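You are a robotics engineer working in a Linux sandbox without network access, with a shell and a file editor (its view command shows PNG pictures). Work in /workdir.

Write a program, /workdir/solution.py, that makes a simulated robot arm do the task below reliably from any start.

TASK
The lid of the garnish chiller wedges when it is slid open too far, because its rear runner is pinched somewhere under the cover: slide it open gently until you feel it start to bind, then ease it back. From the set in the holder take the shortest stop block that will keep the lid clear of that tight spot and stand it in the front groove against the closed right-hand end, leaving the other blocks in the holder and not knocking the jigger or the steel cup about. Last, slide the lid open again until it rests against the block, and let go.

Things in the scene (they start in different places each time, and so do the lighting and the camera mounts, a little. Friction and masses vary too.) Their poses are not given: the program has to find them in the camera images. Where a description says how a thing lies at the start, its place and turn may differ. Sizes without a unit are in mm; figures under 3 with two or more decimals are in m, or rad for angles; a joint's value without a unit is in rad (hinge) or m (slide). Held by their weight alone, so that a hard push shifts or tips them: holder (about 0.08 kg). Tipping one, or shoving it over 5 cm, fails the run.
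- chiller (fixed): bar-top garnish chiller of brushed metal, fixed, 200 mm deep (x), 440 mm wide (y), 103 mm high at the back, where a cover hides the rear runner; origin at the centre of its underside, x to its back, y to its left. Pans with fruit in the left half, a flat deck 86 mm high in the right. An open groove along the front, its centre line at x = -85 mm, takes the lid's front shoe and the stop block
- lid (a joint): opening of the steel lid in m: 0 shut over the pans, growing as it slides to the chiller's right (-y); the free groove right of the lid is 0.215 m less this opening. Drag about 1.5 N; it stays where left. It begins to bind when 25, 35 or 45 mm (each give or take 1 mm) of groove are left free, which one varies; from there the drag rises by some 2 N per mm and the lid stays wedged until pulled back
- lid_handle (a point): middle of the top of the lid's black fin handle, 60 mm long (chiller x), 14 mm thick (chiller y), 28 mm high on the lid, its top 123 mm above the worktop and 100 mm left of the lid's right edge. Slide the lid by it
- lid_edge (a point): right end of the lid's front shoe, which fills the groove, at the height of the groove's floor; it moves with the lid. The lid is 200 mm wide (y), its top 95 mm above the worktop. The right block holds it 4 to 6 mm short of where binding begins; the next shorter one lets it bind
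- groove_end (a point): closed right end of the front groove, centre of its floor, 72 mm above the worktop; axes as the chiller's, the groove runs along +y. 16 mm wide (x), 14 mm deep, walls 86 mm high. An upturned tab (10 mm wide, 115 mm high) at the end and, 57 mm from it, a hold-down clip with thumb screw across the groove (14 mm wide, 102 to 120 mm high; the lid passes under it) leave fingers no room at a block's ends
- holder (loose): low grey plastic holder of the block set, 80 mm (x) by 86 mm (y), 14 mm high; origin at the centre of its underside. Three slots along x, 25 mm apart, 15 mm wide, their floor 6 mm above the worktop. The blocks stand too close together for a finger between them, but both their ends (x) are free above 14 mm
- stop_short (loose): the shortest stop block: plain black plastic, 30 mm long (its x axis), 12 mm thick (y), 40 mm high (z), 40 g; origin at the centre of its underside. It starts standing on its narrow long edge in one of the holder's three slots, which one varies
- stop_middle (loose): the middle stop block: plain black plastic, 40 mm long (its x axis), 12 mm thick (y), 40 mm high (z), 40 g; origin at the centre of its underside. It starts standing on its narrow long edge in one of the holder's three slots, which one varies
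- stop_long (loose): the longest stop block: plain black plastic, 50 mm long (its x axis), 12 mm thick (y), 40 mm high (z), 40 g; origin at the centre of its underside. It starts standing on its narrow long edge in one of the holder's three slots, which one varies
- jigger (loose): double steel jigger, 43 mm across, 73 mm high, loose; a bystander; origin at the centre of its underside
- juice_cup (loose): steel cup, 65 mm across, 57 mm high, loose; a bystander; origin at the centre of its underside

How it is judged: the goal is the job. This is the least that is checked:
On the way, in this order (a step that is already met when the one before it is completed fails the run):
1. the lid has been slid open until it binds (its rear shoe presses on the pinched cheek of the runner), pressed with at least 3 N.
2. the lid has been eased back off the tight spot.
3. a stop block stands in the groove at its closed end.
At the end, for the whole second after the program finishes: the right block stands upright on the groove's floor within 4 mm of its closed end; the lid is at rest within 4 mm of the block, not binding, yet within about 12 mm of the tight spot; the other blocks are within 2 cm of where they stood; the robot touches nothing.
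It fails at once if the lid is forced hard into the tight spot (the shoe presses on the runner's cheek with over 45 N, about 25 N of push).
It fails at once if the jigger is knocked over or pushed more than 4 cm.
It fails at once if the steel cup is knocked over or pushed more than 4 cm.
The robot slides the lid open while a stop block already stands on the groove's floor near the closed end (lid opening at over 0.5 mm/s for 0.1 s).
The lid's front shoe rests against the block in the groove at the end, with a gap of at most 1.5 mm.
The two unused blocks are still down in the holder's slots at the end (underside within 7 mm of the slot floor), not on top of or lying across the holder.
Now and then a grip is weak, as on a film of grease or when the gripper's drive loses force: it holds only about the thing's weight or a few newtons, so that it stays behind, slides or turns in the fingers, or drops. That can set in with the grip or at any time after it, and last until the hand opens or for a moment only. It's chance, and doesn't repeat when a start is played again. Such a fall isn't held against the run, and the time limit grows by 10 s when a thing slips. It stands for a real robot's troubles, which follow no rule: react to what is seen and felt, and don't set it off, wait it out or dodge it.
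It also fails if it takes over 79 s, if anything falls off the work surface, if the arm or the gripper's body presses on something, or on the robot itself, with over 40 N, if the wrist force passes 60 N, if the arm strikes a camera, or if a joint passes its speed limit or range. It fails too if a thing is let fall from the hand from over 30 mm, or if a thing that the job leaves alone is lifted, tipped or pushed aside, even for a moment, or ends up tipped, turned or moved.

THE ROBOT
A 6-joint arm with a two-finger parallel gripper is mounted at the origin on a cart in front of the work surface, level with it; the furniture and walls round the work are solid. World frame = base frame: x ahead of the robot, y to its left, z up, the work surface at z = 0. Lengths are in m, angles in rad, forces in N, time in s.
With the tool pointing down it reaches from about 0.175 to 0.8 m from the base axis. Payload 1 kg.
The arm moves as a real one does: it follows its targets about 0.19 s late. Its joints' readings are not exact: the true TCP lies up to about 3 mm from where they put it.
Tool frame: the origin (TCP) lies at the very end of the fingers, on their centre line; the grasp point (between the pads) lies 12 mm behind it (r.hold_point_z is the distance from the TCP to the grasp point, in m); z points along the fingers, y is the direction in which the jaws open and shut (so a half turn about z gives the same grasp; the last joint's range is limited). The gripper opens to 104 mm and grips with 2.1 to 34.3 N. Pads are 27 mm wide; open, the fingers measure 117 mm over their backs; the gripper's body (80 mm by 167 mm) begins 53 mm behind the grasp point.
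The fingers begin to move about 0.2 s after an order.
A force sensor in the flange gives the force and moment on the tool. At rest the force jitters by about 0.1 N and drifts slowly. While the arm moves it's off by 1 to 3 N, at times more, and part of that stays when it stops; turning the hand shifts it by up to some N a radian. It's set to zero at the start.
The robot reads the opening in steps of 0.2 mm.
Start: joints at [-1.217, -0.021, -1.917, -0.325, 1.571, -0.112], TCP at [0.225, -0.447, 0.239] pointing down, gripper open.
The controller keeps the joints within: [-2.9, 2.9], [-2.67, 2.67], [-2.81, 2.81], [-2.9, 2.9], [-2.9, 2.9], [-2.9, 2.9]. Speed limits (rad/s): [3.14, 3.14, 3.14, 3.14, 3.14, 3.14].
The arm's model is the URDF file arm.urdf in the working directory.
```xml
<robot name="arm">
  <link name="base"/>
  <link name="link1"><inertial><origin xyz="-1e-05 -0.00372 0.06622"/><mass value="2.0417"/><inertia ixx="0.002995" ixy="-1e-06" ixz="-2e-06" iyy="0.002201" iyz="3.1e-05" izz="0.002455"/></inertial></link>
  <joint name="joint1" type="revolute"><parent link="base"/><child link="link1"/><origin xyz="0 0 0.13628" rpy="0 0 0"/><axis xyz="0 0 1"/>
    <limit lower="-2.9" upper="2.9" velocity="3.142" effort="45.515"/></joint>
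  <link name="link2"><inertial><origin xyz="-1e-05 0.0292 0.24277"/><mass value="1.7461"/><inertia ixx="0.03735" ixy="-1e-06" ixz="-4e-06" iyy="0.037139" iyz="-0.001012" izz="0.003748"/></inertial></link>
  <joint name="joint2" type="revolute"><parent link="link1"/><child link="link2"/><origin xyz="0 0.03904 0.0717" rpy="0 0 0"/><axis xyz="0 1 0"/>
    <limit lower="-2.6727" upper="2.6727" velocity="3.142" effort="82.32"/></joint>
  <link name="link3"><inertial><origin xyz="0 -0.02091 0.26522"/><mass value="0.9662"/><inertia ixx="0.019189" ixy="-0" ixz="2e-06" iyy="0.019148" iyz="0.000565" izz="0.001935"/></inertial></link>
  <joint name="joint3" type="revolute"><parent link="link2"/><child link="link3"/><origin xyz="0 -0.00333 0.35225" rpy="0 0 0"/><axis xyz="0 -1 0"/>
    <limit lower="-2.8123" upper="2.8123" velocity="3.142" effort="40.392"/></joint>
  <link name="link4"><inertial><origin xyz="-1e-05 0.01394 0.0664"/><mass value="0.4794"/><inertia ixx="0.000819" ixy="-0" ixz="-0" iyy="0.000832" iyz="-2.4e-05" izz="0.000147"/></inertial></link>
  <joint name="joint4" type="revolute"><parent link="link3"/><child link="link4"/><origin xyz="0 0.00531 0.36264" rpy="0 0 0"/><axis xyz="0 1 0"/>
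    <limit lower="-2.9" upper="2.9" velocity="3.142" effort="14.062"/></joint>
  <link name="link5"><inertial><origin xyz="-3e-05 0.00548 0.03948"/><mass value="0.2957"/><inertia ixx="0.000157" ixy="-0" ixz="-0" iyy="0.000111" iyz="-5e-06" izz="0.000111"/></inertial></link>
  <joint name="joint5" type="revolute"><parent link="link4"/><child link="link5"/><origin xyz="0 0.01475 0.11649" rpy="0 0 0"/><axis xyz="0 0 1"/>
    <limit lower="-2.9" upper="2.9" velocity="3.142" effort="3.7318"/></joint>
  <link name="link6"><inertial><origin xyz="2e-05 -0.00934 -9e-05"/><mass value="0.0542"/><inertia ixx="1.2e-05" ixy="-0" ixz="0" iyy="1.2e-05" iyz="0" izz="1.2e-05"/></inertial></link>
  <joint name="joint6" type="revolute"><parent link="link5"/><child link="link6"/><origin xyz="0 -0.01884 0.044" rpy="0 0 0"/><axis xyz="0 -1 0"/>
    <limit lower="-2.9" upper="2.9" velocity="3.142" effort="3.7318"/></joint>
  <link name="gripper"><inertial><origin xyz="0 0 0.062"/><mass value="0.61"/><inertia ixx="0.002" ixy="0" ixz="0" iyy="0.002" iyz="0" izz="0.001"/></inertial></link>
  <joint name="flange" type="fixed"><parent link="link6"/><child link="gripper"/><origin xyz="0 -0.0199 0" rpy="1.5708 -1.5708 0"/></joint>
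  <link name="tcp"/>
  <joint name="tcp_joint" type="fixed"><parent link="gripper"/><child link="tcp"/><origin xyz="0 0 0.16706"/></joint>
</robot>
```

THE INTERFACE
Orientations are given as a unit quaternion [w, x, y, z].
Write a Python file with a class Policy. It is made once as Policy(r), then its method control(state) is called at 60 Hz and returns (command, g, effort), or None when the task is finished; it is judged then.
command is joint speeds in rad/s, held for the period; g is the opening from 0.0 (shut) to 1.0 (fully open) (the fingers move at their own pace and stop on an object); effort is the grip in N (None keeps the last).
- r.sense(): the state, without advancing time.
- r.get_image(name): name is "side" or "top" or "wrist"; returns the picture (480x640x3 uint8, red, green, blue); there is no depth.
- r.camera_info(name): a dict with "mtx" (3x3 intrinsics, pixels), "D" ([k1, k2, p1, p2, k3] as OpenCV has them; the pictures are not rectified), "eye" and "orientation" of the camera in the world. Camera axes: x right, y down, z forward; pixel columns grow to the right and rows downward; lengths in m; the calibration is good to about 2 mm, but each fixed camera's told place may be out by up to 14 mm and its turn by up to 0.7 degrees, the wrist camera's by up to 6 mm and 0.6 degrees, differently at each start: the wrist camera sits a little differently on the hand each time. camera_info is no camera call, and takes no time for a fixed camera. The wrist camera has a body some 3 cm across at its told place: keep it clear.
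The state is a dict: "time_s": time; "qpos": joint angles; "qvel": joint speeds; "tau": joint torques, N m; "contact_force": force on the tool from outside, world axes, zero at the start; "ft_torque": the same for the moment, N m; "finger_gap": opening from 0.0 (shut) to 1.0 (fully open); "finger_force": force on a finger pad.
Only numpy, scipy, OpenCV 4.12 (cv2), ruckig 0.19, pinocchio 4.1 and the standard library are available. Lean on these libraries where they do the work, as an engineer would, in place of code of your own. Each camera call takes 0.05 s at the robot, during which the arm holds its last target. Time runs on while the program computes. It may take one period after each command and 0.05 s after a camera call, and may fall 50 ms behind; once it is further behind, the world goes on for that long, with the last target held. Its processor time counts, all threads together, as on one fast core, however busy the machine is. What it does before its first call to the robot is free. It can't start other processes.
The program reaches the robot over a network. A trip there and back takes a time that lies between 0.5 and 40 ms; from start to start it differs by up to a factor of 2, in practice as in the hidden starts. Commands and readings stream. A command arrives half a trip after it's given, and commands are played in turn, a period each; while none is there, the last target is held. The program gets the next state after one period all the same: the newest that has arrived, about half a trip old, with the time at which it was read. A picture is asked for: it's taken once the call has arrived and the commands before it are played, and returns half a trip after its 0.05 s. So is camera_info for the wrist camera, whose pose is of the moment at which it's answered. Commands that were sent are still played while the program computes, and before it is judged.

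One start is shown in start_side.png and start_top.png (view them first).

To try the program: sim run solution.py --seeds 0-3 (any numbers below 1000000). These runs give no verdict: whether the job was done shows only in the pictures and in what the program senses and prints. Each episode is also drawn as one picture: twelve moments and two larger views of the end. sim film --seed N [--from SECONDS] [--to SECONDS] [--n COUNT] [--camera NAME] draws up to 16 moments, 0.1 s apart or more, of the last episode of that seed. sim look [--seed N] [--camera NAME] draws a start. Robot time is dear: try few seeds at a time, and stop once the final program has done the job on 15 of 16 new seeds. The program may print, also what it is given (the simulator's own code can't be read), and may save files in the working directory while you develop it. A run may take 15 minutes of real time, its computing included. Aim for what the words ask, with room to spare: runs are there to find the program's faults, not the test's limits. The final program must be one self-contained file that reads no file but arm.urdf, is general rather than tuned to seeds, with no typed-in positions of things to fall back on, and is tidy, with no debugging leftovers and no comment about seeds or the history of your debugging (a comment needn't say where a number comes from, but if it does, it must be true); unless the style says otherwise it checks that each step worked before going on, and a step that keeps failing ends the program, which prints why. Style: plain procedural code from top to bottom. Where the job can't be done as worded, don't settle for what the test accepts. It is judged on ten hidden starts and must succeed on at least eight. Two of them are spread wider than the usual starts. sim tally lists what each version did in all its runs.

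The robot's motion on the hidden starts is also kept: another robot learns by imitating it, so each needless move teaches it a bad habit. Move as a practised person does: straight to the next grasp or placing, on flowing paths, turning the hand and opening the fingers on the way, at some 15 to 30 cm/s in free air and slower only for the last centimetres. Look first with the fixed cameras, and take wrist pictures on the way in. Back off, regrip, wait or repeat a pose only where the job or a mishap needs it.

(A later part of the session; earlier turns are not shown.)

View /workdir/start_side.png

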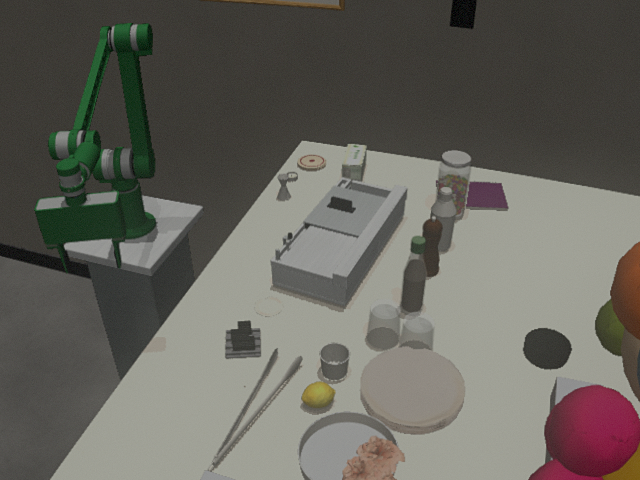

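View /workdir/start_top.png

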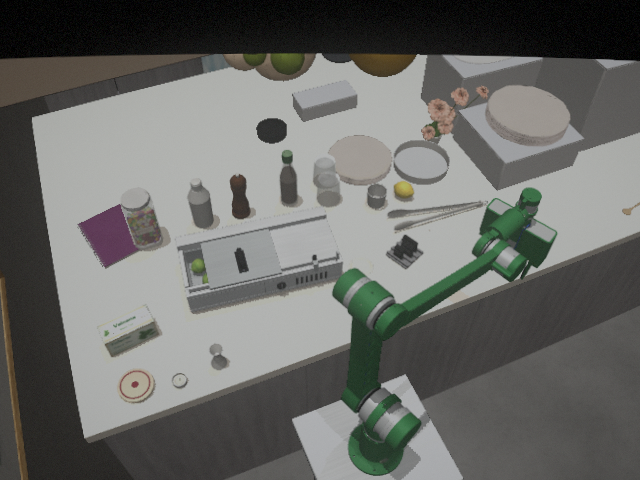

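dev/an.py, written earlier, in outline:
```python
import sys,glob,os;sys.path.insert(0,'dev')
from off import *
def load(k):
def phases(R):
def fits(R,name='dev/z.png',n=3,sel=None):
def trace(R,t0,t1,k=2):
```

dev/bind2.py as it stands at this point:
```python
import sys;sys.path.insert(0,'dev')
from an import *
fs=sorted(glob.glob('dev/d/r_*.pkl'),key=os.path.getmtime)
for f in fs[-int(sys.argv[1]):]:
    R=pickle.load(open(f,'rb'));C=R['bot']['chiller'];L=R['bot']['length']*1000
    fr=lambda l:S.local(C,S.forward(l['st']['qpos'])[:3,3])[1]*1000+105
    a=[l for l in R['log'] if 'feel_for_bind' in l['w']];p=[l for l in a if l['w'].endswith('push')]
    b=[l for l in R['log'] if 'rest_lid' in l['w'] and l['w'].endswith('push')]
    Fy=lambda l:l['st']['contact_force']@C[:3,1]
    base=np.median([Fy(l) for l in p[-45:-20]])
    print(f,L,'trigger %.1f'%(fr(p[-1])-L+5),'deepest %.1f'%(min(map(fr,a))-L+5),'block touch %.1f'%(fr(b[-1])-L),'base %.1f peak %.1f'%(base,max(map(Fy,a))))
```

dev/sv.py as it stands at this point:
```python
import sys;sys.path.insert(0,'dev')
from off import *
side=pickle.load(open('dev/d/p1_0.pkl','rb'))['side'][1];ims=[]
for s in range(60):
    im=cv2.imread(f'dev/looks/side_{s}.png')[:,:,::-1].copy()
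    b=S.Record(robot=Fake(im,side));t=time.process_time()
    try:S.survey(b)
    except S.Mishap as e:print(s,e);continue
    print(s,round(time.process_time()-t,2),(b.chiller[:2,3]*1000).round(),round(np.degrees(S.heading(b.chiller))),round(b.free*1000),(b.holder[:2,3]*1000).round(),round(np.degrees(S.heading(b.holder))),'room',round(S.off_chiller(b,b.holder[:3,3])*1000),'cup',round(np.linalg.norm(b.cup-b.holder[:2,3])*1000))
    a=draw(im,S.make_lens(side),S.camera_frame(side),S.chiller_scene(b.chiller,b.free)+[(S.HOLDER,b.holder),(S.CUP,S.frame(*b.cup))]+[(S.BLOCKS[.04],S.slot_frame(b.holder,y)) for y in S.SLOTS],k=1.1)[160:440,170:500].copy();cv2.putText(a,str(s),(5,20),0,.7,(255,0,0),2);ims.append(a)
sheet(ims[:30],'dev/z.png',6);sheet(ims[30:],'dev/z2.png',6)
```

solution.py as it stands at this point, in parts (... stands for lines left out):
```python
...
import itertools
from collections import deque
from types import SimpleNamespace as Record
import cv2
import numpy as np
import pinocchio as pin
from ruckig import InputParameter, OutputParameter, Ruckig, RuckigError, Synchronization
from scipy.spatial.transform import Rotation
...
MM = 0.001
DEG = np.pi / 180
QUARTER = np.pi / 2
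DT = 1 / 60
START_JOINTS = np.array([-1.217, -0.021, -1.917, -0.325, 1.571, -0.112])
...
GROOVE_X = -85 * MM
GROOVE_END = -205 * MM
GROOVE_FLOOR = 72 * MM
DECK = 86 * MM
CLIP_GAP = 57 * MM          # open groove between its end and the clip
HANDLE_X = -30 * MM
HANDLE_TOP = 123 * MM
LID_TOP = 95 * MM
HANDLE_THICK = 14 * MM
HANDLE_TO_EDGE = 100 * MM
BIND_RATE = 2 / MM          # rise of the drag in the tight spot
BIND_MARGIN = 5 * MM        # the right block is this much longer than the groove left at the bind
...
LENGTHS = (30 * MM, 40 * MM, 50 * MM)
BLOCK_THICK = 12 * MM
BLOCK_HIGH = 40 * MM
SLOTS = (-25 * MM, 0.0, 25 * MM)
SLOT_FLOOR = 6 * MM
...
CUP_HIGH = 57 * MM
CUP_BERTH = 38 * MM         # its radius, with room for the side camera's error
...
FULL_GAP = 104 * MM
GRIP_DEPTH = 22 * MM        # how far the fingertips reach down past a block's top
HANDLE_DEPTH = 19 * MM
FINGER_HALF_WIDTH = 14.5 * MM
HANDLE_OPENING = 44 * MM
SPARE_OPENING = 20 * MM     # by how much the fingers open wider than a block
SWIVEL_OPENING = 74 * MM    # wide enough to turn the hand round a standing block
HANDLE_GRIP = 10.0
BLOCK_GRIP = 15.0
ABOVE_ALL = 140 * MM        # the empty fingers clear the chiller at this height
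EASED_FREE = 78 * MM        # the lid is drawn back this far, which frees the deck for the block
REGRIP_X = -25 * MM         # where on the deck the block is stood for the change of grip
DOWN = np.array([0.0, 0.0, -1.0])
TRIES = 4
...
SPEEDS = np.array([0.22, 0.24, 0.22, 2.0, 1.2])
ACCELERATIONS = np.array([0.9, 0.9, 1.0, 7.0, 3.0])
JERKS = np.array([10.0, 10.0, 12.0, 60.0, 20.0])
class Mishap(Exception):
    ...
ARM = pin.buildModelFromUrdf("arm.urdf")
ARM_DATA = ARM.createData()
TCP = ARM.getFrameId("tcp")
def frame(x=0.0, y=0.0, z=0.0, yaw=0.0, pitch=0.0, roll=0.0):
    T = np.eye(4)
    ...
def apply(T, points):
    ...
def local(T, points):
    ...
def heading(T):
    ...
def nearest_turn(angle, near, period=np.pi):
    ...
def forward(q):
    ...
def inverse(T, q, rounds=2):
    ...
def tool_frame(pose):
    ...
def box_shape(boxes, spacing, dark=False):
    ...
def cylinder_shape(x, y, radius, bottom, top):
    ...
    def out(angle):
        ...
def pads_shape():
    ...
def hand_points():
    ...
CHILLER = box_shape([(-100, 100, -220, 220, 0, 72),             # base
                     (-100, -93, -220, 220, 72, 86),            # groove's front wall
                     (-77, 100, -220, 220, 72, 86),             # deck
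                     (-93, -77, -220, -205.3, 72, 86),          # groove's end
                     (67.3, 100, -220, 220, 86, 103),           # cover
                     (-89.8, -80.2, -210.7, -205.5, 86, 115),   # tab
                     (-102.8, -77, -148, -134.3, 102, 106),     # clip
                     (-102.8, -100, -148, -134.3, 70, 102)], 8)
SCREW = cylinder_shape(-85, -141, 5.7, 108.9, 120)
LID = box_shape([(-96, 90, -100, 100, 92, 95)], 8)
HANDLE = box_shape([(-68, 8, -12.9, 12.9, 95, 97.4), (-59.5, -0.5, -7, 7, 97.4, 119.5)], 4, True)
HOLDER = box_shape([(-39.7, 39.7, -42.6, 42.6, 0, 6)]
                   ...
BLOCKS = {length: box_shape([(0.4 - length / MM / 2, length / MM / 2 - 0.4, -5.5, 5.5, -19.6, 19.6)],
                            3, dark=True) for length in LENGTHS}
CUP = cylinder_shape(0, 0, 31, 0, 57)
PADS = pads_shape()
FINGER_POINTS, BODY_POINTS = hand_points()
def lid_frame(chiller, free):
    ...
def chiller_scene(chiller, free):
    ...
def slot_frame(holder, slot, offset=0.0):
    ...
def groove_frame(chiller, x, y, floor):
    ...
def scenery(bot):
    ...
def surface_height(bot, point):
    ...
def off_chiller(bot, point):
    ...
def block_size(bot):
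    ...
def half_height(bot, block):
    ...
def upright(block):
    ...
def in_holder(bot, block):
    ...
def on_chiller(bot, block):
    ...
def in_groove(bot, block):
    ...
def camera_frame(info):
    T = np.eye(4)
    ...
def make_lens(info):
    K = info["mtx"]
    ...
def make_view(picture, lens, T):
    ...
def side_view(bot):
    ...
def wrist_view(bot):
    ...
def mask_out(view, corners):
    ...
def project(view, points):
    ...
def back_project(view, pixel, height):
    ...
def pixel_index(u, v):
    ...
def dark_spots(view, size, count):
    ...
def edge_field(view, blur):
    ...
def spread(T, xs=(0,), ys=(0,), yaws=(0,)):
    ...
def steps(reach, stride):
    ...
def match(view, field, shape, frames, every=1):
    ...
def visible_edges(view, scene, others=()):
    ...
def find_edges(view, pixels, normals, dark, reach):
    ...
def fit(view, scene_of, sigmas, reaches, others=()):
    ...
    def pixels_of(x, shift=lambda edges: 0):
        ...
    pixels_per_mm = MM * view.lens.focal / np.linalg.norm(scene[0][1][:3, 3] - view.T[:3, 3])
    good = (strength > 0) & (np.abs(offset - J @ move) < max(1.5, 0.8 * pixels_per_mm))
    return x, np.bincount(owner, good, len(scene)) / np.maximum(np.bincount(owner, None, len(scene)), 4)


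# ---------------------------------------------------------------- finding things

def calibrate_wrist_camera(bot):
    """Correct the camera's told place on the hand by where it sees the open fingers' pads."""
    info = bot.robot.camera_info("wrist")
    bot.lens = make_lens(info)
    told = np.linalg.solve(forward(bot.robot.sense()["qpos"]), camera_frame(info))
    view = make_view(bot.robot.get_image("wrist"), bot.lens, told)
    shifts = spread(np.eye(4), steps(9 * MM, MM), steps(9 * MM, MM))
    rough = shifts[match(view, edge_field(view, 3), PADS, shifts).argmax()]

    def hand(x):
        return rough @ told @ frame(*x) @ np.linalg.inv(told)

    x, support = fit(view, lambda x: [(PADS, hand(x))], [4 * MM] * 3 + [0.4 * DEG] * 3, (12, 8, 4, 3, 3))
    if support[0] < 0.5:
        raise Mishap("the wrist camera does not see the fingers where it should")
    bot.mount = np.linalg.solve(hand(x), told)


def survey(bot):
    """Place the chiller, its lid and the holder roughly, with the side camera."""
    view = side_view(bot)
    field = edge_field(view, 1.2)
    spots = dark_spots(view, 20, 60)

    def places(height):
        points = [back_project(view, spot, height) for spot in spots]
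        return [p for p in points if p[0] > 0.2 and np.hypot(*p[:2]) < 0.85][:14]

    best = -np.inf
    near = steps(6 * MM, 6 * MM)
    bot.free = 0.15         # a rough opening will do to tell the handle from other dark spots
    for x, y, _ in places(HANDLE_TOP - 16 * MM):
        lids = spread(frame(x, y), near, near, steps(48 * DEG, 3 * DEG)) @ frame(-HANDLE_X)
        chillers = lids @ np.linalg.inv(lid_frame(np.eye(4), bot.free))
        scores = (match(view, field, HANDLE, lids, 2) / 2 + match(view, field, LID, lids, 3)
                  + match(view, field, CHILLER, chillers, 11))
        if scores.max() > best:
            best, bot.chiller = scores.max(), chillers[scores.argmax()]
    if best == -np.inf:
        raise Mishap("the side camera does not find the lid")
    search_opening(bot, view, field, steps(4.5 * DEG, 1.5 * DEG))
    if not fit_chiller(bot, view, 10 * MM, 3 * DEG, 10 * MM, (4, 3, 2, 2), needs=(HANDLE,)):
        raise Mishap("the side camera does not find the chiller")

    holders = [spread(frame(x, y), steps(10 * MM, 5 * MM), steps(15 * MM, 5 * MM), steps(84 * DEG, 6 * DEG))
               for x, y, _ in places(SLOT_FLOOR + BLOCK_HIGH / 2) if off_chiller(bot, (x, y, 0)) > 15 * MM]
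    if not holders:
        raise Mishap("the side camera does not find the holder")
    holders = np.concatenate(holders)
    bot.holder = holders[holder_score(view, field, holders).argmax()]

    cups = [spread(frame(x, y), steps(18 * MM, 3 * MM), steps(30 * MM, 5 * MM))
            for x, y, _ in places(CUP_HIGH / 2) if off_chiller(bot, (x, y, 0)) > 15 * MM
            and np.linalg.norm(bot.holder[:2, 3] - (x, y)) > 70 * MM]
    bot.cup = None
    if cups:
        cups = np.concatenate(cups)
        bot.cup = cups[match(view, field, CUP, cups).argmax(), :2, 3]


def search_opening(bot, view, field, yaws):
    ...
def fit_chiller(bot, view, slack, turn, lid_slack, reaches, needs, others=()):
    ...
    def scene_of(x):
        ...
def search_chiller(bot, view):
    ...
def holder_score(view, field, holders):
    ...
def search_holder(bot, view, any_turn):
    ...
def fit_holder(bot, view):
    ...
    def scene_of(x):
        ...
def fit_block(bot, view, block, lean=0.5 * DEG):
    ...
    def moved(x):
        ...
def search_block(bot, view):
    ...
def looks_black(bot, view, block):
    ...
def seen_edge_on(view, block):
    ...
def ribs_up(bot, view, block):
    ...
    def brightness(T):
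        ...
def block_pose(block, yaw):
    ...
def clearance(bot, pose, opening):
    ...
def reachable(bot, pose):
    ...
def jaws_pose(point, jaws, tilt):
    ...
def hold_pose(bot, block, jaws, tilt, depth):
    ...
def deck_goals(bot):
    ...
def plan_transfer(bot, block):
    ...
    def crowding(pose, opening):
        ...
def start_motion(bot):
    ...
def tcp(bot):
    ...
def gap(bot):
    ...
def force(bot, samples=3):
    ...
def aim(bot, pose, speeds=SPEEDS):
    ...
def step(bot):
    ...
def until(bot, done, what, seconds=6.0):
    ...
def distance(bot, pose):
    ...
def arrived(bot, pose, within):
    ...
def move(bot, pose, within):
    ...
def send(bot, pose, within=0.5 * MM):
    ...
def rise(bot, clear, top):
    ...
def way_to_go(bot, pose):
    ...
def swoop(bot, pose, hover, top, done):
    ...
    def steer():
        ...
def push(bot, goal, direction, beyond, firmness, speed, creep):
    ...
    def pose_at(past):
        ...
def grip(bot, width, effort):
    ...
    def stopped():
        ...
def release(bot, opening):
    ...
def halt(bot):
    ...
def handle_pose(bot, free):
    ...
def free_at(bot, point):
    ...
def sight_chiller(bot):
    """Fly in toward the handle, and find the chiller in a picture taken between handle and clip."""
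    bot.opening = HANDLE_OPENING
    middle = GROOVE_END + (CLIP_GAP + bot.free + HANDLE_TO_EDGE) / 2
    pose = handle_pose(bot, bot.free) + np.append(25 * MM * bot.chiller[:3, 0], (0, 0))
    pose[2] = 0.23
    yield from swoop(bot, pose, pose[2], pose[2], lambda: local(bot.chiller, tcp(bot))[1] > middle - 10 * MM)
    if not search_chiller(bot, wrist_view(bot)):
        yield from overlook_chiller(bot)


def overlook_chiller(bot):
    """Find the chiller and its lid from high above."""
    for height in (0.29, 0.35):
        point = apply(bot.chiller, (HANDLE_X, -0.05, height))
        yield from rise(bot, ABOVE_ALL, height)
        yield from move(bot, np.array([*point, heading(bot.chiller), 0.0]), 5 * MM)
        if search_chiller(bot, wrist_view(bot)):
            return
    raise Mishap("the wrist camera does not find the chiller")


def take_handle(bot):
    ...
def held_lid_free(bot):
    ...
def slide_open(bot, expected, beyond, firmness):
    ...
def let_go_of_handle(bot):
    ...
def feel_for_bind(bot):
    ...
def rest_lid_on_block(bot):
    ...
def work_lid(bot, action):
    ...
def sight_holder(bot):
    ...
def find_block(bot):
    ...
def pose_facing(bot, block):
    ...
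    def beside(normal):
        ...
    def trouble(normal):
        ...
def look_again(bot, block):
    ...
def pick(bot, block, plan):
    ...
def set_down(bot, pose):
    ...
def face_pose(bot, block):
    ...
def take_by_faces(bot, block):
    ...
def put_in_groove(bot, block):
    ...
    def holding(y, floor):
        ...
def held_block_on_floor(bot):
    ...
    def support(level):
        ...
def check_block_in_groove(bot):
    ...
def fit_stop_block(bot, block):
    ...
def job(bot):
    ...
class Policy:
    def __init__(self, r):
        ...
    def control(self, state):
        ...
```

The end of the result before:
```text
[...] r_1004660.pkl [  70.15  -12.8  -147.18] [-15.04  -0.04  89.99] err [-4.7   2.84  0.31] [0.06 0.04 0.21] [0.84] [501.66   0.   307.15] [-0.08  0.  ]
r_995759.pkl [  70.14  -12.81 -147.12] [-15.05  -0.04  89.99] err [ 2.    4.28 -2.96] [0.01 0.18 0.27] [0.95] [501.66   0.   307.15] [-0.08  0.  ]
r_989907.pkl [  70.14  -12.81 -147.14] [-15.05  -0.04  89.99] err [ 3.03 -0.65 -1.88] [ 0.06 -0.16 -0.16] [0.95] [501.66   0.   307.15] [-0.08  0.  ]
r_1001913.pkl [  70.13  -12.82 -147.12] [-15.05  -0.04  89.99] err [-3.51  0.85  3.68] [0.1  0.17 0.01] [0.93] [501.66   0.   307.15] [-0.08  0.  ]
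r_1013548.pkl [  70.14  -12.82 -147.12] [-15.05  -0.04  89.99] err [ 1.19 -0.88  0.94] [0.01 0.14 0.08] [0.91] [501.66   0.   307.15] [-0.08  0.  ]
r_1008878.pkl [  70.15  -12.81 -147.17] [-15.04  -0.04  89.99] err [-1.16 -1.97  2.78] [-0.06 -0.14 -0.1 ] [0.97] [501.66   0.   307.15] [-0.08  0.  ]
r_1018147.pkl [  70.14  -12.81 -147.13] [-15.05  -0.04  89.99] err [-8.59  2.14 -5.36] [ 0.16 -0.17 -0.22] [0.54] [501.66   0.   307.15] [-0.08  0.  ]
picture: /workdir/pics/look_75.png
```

```bash
cd /workdir && export OMP_NUM_THREADS=1 OPENBLAS_NUM_THREADS=1; for s in $(seq 200 259); do p=$(sim look --seed $s --camera wrist | sed 's/picture: //'); mv $p dev/looks/wrist_$s.png; done; python3 - <<'E'
import sys;sys.path.insert(0,'dev')
from an import *
R=load('1018147');a=R['pics'][0][1];b=cv2.imread('pics/look_75.png')[...,::-1];print(b.shape)
cv2.imwrite('dev/z.png',cv2.resize(np.vstack([a[250:440],b[250:440]]),None,fx=2.5,fy=2.5,interpolation=cv2.INTER_CUBIC)[...,::-1])
E
```

View /workdir/dev/z.png

```text
(480, 640, 3)
```

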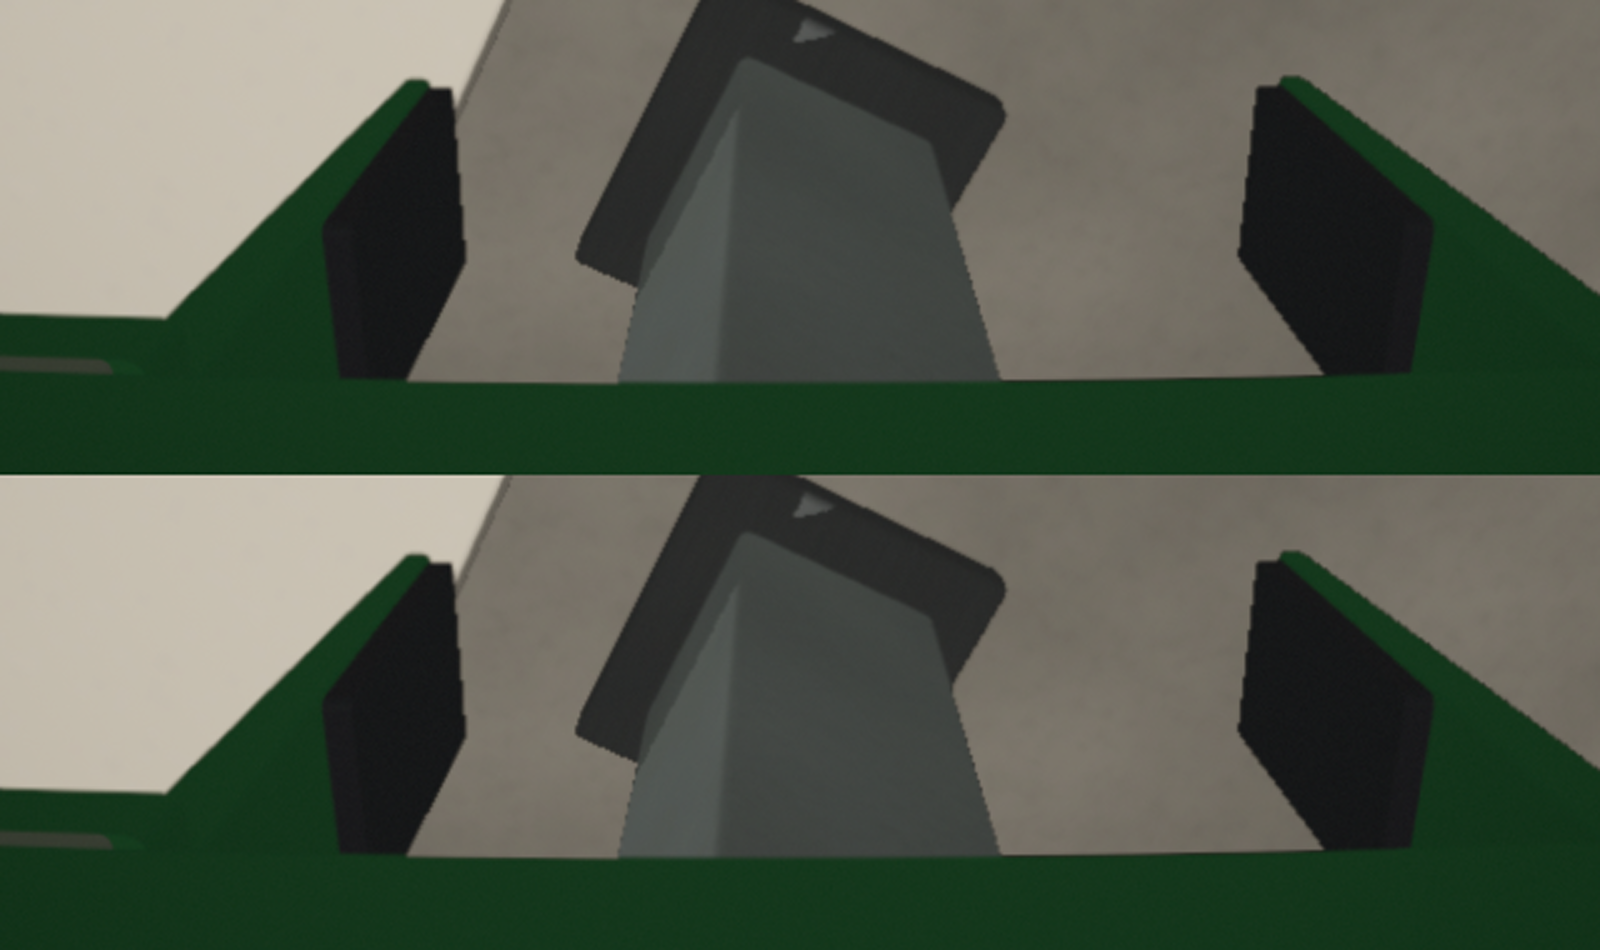

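```bash
cd /workdir && export OMP_NUM_THREADS=1 OPENBLAS_NUM_THREADS=1; cat > dev/cal.py <<'E'
import sys;sys.path.insert(0,'dev')
from an import *
from solution import *
np.set_printoptions(precision=2,suppress=True)
ims=[]
for f in sorted(glob.glob('dev/d/r_*.pkl'),key=os.path.getmtime):
    R=pickle.load(open(f,'rb'));ims.append((f[8:-4],R['pics'][0][1]))
told=R['fits'][0]['T'];lens=make_lens(R['wrist'])
ims+=[(str(s),cv2.imread(f'dev/looks/wrist_{s}.png')[...,::-1].copy()) for s in range(200,260)]
def cal(im,mode):
    if mode=='old':v1=v2=make_view(im,lens,told)
    else:
        val=cv2.merge([im.max(2)]*3)
        v2=make_view(val,lens,told)
        v1=make_view(np.minimum(val,np.uint8(np.median(val[-30:]))),lens,told)
        if mode=='cap':v2=v1
    shifts=spread(np.eye(4),steps(9*MM,MM),steps(9*MM,MM))
    rough=shifts[match(v1,edge_field(v1,3),PADS,shifts).argmax()]
    hand=lambda x:rough@told@frame(*x)@np.linalg.inv(told)
    sig=[4*MM]*3+[.4*DEG]*3
    x,sup=fit(v1,lambda x:[(PADS,hand(x))],sig,(12,8,4,3,3))
    if mode=='two':
        rough=hand(x);x,sup=fit(v2,lambda x:[(PADS,hand(x))],sig,(3,3))
    m=np.linalg.solve(hand(x),told)
    # where a point 40 mm beyond the TCP is seen to be
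    return sup[0],m,hand(x)
out=[];tiles=[]
for n,im in ims:
    r=[cal(im,m) for m in('old','cap','two')]
    d=[(x[2][:3,3]-r[2][2][:3,3])*1000 for x in r[:2]];out.append(d)
    print(n,[round(float(x[0]),2) for x in r],(r[2][1]-told)[:3,3]*1000,*d,'level',np.median(im.max(2)[-30:]))
print(np.median(out,0),np.std(out,0))
E
python3 dev/cal.py
```

```text
981803 [1.0, 1.0, 1.0] [ 1.54 -2.17  1.76] [-0.04 -0.    0.14] [ 0.08  0.01 -0.23] level 48.0
999608 [0.91, 1.0, 1.0] [0.66 4.54 0.97] [-0.02 -0.02  0.14] [ 0.08  0.01 -0.33] level 61.0
988256 [0.81, 0.99, 0.99] [-2.91  0.33 -4.63] [-0.05  0.02  0.04] [ 0.15 -0.03 -0.77] level 44.0
981238 [1.0, 1.0, 1.0] [-2.1  -0.17  2.53] [-0.02 -0.    0.1 ] [ 0.07 -0.03 -0.31] level 53.0
1006901 [0.92, 1.0, 1.0] [ 3.    0.09 -0.72] [-0.01 -0.    0.05] [ 0.08 -0.05 -0.57] level 41.0
1006163 [0.93, 1.0, 0.99] [-5.72 -0.95 -2.32] [-0.04 -0.03  0.01] [ 0.07 -0.08 -0.59] level 48.0
981644 [0.96, 1.0, 1.0] [-1.81  2.73  1.37] [0.01 0.04 0.07] [ 0.16  0.03 -0.52] level 37.0
981368 [0.95, 0.99, 1.0] [-1.69 -1.39  4.26] [-0.01  0.    0.1 ] [ 0.11 -0.02 -0.37] level 45.0
999091 [0.77, 0.74, 0.99] [-1.06 -1.47  1.86] [-0.08  0.01  0.09] [ 0.18 -0.08 -0.6 ] level 45.0
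1008079 [0.95, 1.0, 1.0] [-0.23  3.17  1.29] [-0.   -0.01  0.02] [ 0.1  -0.05 -0.48] level 50.0
968932 [0.85, 0.99, 0.99] [-4.9  -3.1   0.65] [-0.09 -0.   -0.01] [ 0.07 -0.08 -0.39] level 49.0
978148 [0.82, 0.8, 0.97] [ 1.35 -0.73  1.71] [-0.07 -0.03  0.03] [ 0.18 -0.11 -0.91] level 41.0
1010228 [0.93, 1.0, 1.0] [-5.25  2.36  3.78] [-0.    0.03  0.08] [ 0.14 -0.01 -0.49] level 44.0
1004660 [0.84, 0.97, 1.0] [-4.61  3.16  0.4 ] [-0.07  0.04  0.09] [ 0.13 -0.02 -0.37] level 54.0
995759 [0.95, 1.0, 1.0] [ 2.04  3.96 -2.8 ] [-0.04 -0.01  0.09] [ 0.09 -0.01 -0.32] level 56.0
989907 [0.95, 1.0, 1.0] [ 3.11 -0.27 -1.89] [ 0.01  0.02 -0.  ] [ 0.11 -0.03 -0.6 ] level 49.0
1001913 [0.93, 1.0, 1.0] [-3.56  0.37  3.83] [-0.05 -0.03  0.09] [ 0.08 -0.05 -0.42] level 51.0
1013548 [0.91, 1.0, 1.0] [ 1.28 -1.37  1.19] [-0.1  -0.03  0.12] [ 0.04 -0.04 -0.48] level 48.0
1008878 [0.95, 0.88, 1.0] [-0.77 -2.01  3.07] [-0.1   0.    0.08] [ 0.06 -0.03 -0.35] level 54.0
1018147 [0.54, 1.0, 1.0] [-3.8   2.21 -5.15] [ 4.25 -0.06 -0.  ] [ 0.1   0.01 -0.47] level 53.0
200 [0.95, 0.97, 0.95] [-2.9   2.17 -2.03] [0.01 0.04 0.04] [ 0.12  0.   -0.57] level 53.0
201 [0.93, 1.0, 1.0] [-1.09  2.25 -2.23] [-0.   -0.02  0.03] [ 0.09 -0.05 -0.49] level 53.0
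202 [0.95, 1.0, 1.0] [ 2.89  3.72 -2.01] [0.03 0.01 0.06] [ 0.09 -0.01 -0.35] level 59.0
203 [0.55, 0.88, 1.0] [ 0.3  -0.23 -5.6 ] [ 4.53 -0.15  0.02] [ 0.06 -0.08 -0.48] level 68.0
204 [0.74, 1.0, 1.0] [-1.26  2.28 -2.09] [ 0.4  -0.07  0.08] [ 0.11 -0.01 -0.31] level 64.0
205 [0.95, 1.0, 1.0] [-6.23  3.9   2.13] [-0.03 -0.02  0.09] [ 0.06 -0.06 -0.4 ] level 60.0
206 [0.85, 0.97, 0.97] [-4.11  1.44 -2.04] [-0.01  0.04  0.06] [ 0.05 -0.02 -0.28] level 70.0
207 [0.95, 0.96, 0.96] [-6.69  3.51 -0.06] [ 0.01 -0.09  0.05] [ 0.04 -0.07 -0.48] level 72.0
208 [0.95, 0.96, 1.0] [-3.32 -2.07  3.55] [-0.09 -0.03  0.1 ] [ 0.   -0.06 -0.44] level 44.0
209 [0.93, 1.0, 1.0] [-0.99  2.02  2.88] [-0.06  0.01  0.15] [ 0.06 -0.01 -0.25] level 56.0
210 [0.95, 1.0, 1.0] [ 2.94 -2.87 -0.06] [-0.07  0.03  0.1 ] [ 0.05  0.   -0.38] level 43.0
211 [0.92, 0.99, 0.97] [-4.32  1.55 -0.01] [0.31 0.04 0.01] [-0.   -0.06 -0.27] level 88.0
212 [0.78, 1.0, 1.0] [3.27 4.06 1.28] [-0.05  0.    0.1 ] [ 0.12  0.   -0.27] level 57.0
213 [0.72, 0.84, 1.0] [ 0.2  -0.31  1.31] [-0.14 -0.04  0.08] [ 0.11 -0.13 -0.55] level 57.0
214 [0.93, 1.0, 1.0] [-3.94 -0.23 -1.19] [-0.   -0.    0.03] [ 0.13 -0.06 -0.63] level 39.0
215 [0.74, 1.0, 1.0] [-3.5   0.34 -2.19] [0.03 0.01 0.06] [ 0.11 -0.02 -0.23] level 62.0
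216 [0.95, 0.99, 0.99] [-4.67 -2.87 -3.6 ] [ 0.   -0.04  0.07] [ 0.07 -0.06 -0.41] level 59.0
217 [0.95, 1.0, 1.0] [-0.38 -1.54 -1.69] [-0.01 -0.01  0.08] [ 0.13 -0.02 -0.49] level 43.0
218 [0.95, 1.0, 1.0] [-1.93 -1.98 -1.62] [-0.05 -0.01  0.02] [ 0.05 -0.03 -0.42] level 48.0
219 [0.95, 1.0, 1.0] [-2.54 -0.51  2.05] [-0.01 -0.03  0.08] [ 0.09 -0.05 -0.46] level 47.0
220 [0.96, 1.0, 1.0] [-2.14  4.7  -1.33] [-0.08 -0.02  0.08] [ 0.04 -0.06 -0.46] level 54.0
221 [0.64, 0.66, 0.77] [-4.67  1.84  0.18] [-0.06 -0.    0.03] [ 0.26 -0.03 -0.59] level 51.0
222 [0.95, 1.0, 1.0] [ 1.79 -2.16  2.68] [-0.02  0.01  0.01] [ 0.07 -0.03 -0.46] level 40.0
223 [0.91, 0.95, 0.96] [ 1.52 -0.74 -2.73] [-0.04 -0.05  0.06] [ 0.03 -0.01 -0.28] level 79.0
224 [0.82, 0.95, 0.99] [ 2.56 -2.88 -1.18] [-0.03  0.04  0.09] [ 0.06 -0.02 -0.34] level 53.0
225 [0.95, 1.0, 1.0] [ 1.09 -2.95  2.36] [-0.    0.03  0.11] [ 0.1  -0.   -0.42] level 43.0
226 [0.95, 1.0, 1.0] [ 1.8   0.81 -3.04] [-0.04 -0.03  0.04] [ 0.06 -0.07 -0.51] level 54.0
227 [1.0, 1.0, 1.0] [ 0.27 -1.14 -0.52] [-0.01  0.04  0.08] [ 0.09  0.02 -0.3 ] level 57.0
228 [0.76, 0.86, 0.99] [-5.65  3.75  3.02] [-0.03  0.02  0.12] [ 0.13  0.   -0.25] level 53.0
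229 [0.81, 0.99, 0.99] [ 2.21 -3.18 -1.05] [-0.08 -0.02  0.01] [ 0.02 -0.03 -0.31] level 60.0
230 [0.95, 1.0, 1.0] [2.26 3.85 2.84] [-0.03  0.01  0.1 ] [ 0.09 -0.03 -0.41] level 52.0
231 [0.74, 0.97, 0.97] [-3.81  1.28  3.65] [-0.12 -0.05  0.11] [ 0.09 -0.04 -0.44] level 59.0
232 [0.95, 0.99, 0.99] [-1.19 -3.24  1.86] [-0.04  0.03  0.03] [ 0.08 -0.01 -0.49] level 52.0
233 [0.74, 0.77, 1.0] [ 0.51  1.89 -4.17] [-0.08  0.01  0.07] [ 0.15 -0.05 -0.36] level 61.0
234 [0.54, 1.0, 1.0] [-3.64 -1.21 -5.43] [ 4.18 -0.08 -0.1 ] [ 0.07  0.   -0.45] level 48.0
235 [0.95, 1.0, 1.0] [-1.16  4.65  0.93] [-0.03 -0.05  0.07] [ 0.07 -0.08 -0.5 ] level 47.0
236 [0.7, 0.69, 1.0] [ 1.24 -2.89  2.89] [-0.04 -0.02  0.1 ] [ 0.28 -0.15 -0.68] level 39.0
237 [0.92, 0.99, 1.0] [0.61 0.   1.61] [-0.05 -0.01  0.12] [ 0.11 -0.01 -0.31] level 53.0
238 [0.76, 0.8, 1.0] [-0.59 -0.98 -4.7 ] [-0.07  0.    0.06] [ 0.15 -0.09 -0.48] level 52.0
239 [0.95, 1.0, 1.0] [2.14 1.63 3.29] [-0.04  0.04  0.11] [ 0.1   0.01 -0.42] level 40.0
240 [0.95, 1.0, 1.0] [ 2.39 -0.75 -2.43] [-0.03 -0.05  0.02] [ 0.11 -0.08 -0.52] level 43.0
241 [0.74, 1.0, 1.0] [ 2.93  0.34 -0.77] [-0.08  0.01  0.1 ] [ 0.03 -0.04 -0.41] level 65.0
242 [0.95, 1.0, 1.0] [-4.87  4.52  1.13] [-0.05  0.    0.07] [ 0.05 -0.04 -0.61] level 42.0
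243 [0.7, 0.65, 0.93] [-1.86 -1.32  1.97] [-0.06 -0.02  0.05] [ 0.26 -0.15 -0.89] level 41.0
244 [0.95, 1.0, 1.0] [0.94 0.52 0.12] [-0.03  0.02  0.03] [ 0.08 -0.01 -0.41] level 54.0
245 [0.95, 1.0, 1.0] [0.03 3.95 0.64] [-0.07 -0.01  0.09] [ 0.   -0.04 -0.53] level 45.0
246 [0.76, 0.69, 1.0] [-2.9  -1.73 -4.14] [-0.07  0.05  0.06] [ 0.13 -0.13 -0.66] level 51.0
247 [0.78, 0.96, 0.96] [-5.55 -0.32  1.94] [-0.03  0.02  0.06] [ 0.05  0.   -0.33] level 64.0
248 [0.95, 1.0, 0.99] [-6.71  0.02 -0.42] [-0.02  0.02  0.06] [ 0.04 -0.01 -0.63] level 44.0
249 [0.95, 1.0, 1.0] [ 3.09  2.51 -2.94] [-0.02 -0.03  0.06] [ 0.07 -0.03 -0.5 ] level 41.0
250 [0.95, 1.0, 1.0] [-1.97  0.53  2.72] [-0.06  0.05  0.08] [ 0.06  0.02 -0.5 ] level 46.0
251 [0.95, 1.0, 1.0] [-5.96 -0.97  2.5 ] [-0.07  0.03  0.09] [ 0.06  0.   -0.48] level 44.0
252 [0.72, 0.65, 0.89] [-0.2   5.18  3.34] [-0.06 -0.02  0.1 ] [ 0.2  -0.08 -0.54] level 47.0
253 [0.54, 0.7, 0.97] [-3.68  2.83 -1.79] [ 4.29 -0.13 -0.01] [ 0.22 -0.13 -0.77] level 49.0
254 [0.96, 1.0, 1.0] [ 1.28 -1.49 -0.66] [-0.11 -0.03  0.08] [-0.   -0.06 -0.36] level 57.0
255 [0.92, 0.97, 0.97] [-0.29 -2.9   2.83] [-0.07  0.    0.01] [ 0.06 -0.05 -0.5 ] level 49.0
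256 [0.76, 0.69, 0.99] [-1.04 -1.51 -1.89] [-0.06  0.03  0.06] [ 0.14 -0.13 -0.56] level 60.0
257 [0.76, 0.84, 0.92] [ 2.27 -1.55  3.16] [-0.06  0.03  0.09] [-0.03 -0.1  -0.24] level 68.0
258 [0.95, 0.97, 1.0] [-2.03 -2.16 -0.81] [-0.04 -0.06  0.08] [ 0.02 -0.06 -0.46] level 60.0
259 [1.0, 1.0, 1.0] [-5.26  1.16  1.08] [-0.01 -0.    0.02] [ 0.1  -0.06 -0.58] level 47.0
[[-0.04 -0.    0.07]
 [ 0.08 -0.03 -0.46]] [[0.95 0.04 0.04]
 [0.06 0.04 0.14]]
```

```bash
cd /workdir && export OMP_NUM_THREADS=1 OPENBLAS_NUM_THREADS=1; python3 - <<'E'
s=open('solution.py').read()
a=s.index("def calibrate_wrist_camera");b=s.index("def survey")
s=s[:a]+'''def calibrate_wrist_camera(bot):
    """Correct the camera's told place on the hand by where it sees the open fingers' pads.

    They are first sought with the brightness capped at the hand's own, which hides the fingers' outline.
    """
    info = bot.robot.camera_info("wrist")
    bot.lens = make_lens(info)
    told = np.linalg.solve(forward(bot.robot.sense()["qpos"]), camera_frame(info))
    brightness = cv2.merge([bot.robot.get_image("wrist").max(2)] * 3)
    capped = make_view(np.minimum(brightness, np.uint8(np.median(brightness[-30:]))), bot.lens, told)
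    shifts = spread(np.eye(4), steps(9 * MM, MM), steps(9 * MM, MM))
    hand = shifts[match(capped, edge_field(capped, 3), PADS, shifts).argmax()]

    def moved(x):
        return hand @ told @ frame(*x) @ np.linalg.inv(told)

    for view, reaches in ((capped, (12, 8, 4, 3)), (make_view(brightness, bot.lens, told), (3, 3))):
        x, support = fit(view, lambda x: [(PADS, moved(x))], [4 * MM] * 3 + [0.4 * DEG] * 3, reaches)
        hand = moved(x)
    if support[0] < 0.6:
        raise Mishap("the wrist camera does not see the fingers where it should")
    bot.mount = np.linalg.solve(hand, told)


'''+s[b:]
open('solution.py','w').write(s)
E
cat > dev/cal2.py <<'E'
import sys;sys.path.insert(0,'dev')
from an import *
np.set_printoptions(precision=1,suppress=True,linewidth=200)
R=load('1018147');cam,im0,st,_=R['pics'][0];told=R['fits'][0]['T']
q=st['qpos'];W=S.forward(q)@told
info=dict(R['wrist'],eye=W[:3,3],orientation=S.Rotation.from_matrix(W[:3,:3]).as_quat(scalar_first=True))
class F:
    def __init__(s,im):s.im=im
    def sense(s):return st
    def camera_info(s,n):return info
    def get_image(s,n):return s.im
E=[]
for im in [im0]+[cv2.imread(f'dev/looks/wrist_{s}.png')[...,::-1].copy() for s in range(200,260)]:
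    b=S.Record(robot=F(im));S.calibrate_wrist_camera(b);E.append((b.mount-told)[:3,3]*1000)
E=np.array(E);print(E[[0,4,35,54]],E.min(0),E.max(0))
# geometry of the first look
side=pickle.load(open('dev/d/p1_0.pkl','rb'))['side'][1];lens=S.make_lens(R['wrist']);scenes=[]
for s in range(60):
    b=S.Record(robot=Fake(cv2.imread(f'dev/looks/side_{s}.png')[:,:,::-1].copy(),side));S.survey(b);scenes.append((b.chiller,b.free))
pickle.dump(scenes,open('dev/d/scenes.pkl','wb'))
for off in (25,10,0,-10):
    out=[]
    for C,free in scenes:
        b=S.Record(robot=F(None),chiller=C,free=free,opening=.044,effort=10,held=None,forces=[],state=dict(st));S.start_motion(b)
        pose=S.handle_pose(b,free)+np.append(off*.001*C[:3,0],(0,0));pose[2]=.23;S.aim(b,pose)
        mid=S.GROOVE_END+(S.CLIP_GAP+free+S.HANDLE_TO_EDGE)/2;n=None
        for k in range(600):
            list(S.step(b))
            if n is None and S.local(C,b.path[:3])[1]>mid-.01:n=k
            if n is not None and k>=n+2:break
        v=S.Record(lens=lens,T=S.tool_frame(b.path)@told)
        out.append(np.r_[S.project(v,S.apply(C,(-.085,-.141,.115))),S.project(v,S.apply(S.lid_frame(C,free),(.008,.013,.097))),S.project(v,S.apply(C,(.067,-.1,.1)))[1]])
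    out=np.array(out);print(off,'screw u v, handle far corner u v, cover v\n',np.percentile(out,[0,10,50,90,100],axis=0))
E
python3 dev/cal2.py
```

```text
[[-3.8  2.2 -5.2]
 [ 0.3 -0.2 -5.6]
 [-3.6 -1.2 -5.4]
 [-3.7  2.8 -1.8]] [-6.7 -3.2 -5.6] [3.3 5.2 3.6]
25 screw u v, handle far corner u v, cover v
 [[ 475.7  166.3   42.   107.1 -125.7]
 [ 484.5  197.1   67.4  122.8  -86.1]
 [ 505.1  256.6  109.3  150.   -26.8]
 [ 535.1  292.4  130.5  175.4   17. ]
 [ 552.6  314.7  151.8  189.8   43.1]]
10 screw u v, handle far corner u v, cover v
 [[ 474.6  146.1   29.4   85.2 -151.8]
 [ 483.1  173.4   56.   100.8 -115.3]
 [ 502.5  236.4  102.3  127.   -54.3]
 [ 532.   272.7  126.9  152.    -8.1]
 [ 550.3  292.5  143.8  168.    15.6]]
0 screw u v, handle far corner u v, cover v
 [[ 473.9  132.3   26.8   70.2 -169.6]
 [ 482.   159.8   53.5   85.8 -132.6]
 [ 502.6  222.3   98.3  112.   -72.2]
 [ 532.2  257.8  124.4  136.7  -27.2]
 [ 548.7  277.5  139.3  153.7   -3.1]]
-10 screw u v, handle far corner u v, cover v
 [[ 473.3  113.2   24.3   54.  -192.5]
 [ 481.6  145.7   44.6   70.3 -150.6]
 [ 501.1  206.    95.    96.2  -92.6]
 [ 530.5  243.5  120.   120.9  -46.6]
 [ 547.   264.2  141.2  138.3  -20.6]]
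```

```bash
cd /workdir && python3 - <<'E'
s=open('solution.py').read()
def rep(a,b):
    global s
    assert s.count(a)==1,(s.count(a),a)
    s=s.replace(a,b)
rep("np.append(25 * MM * bot.chiller[:3, 0], (0, 0))","np.append(10 * MM * bot.chiller[:3, 0], (0, 0))")
rep("point = apply(bot.chiller, (HANDLE_X, -0.05, height))","point = apply(bot.chiller, ((HANDLE_X + GROOVE_X) / 2, -0.05, height))")
open('solution.py','w').write(s)
E
sim run solution.py --seeds 102,104,105,106 2>&1 | grep -v "drawn"; sim tally | tail -2
```

```text
seed 102: ran (24.17 s, 0.23 s of it while the program computed)
  peaks (forces smoothed over 0.04 s; joint_speed as a share of its limit): {'wrist_N': 13.1, 'joint_speed': 0.64}
  printed:
    the lid binds with 46.0 mm of groove free: taking the 50 mm block
    the lid rests on the block with 49.7 mm of groove free
    done
seed 104: ran (23.43 s, 0.21 s of it while the program computed)
  peaks (forces smoothed over 0.04 s; joint_speed as a share of its limit): {'wrist_N': 13.6, 'joint_speed': 0.63}
  printed:
    the lid binds with 45.4 mm of groove free: taking the 50 mm block
    the lid rests on the block with 50.0 mm of groove free
    done
seed 105: ran (25.89 s, 0.19 s of it while the program computed)
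  peaks (forces smoothed over 0.04 s; joint_speed as a share of its limit): {'wrist_N': 11.4, 'joint_speed': 0.63}
  printed:
    the lid binds with 26.3 mm of groove free: taking the 30 mm block
    the lid rests on the block with 29.0 mm of groove free
    done
seed 106: ran (23.04 s, 0.19 s of it while the program computed)
  peaks (forces smoothed over 0.04 s; joint_speed as a share of its limit): {'wrist_N': 12.33, 'joint_speed': 0.64}
  printed:
    the lid binds with 47.0 mm of groove free: taking the 50 mm block
    the lid rests on the block with 49.5 mm of groove free
    done
4 run
version 8, solution.py: 4 runs, on seeds 100-103; peak wrist force 17 N, highest fall 0 mm, largest shift of a thing to be left alone 1 mm
version 9, solution.py as it stands: 4 runs, on seeds 102,104-106; peak wrist force 14 N, highest fall 0 mm, largest shift of a thing to be left alone 0 mm
```

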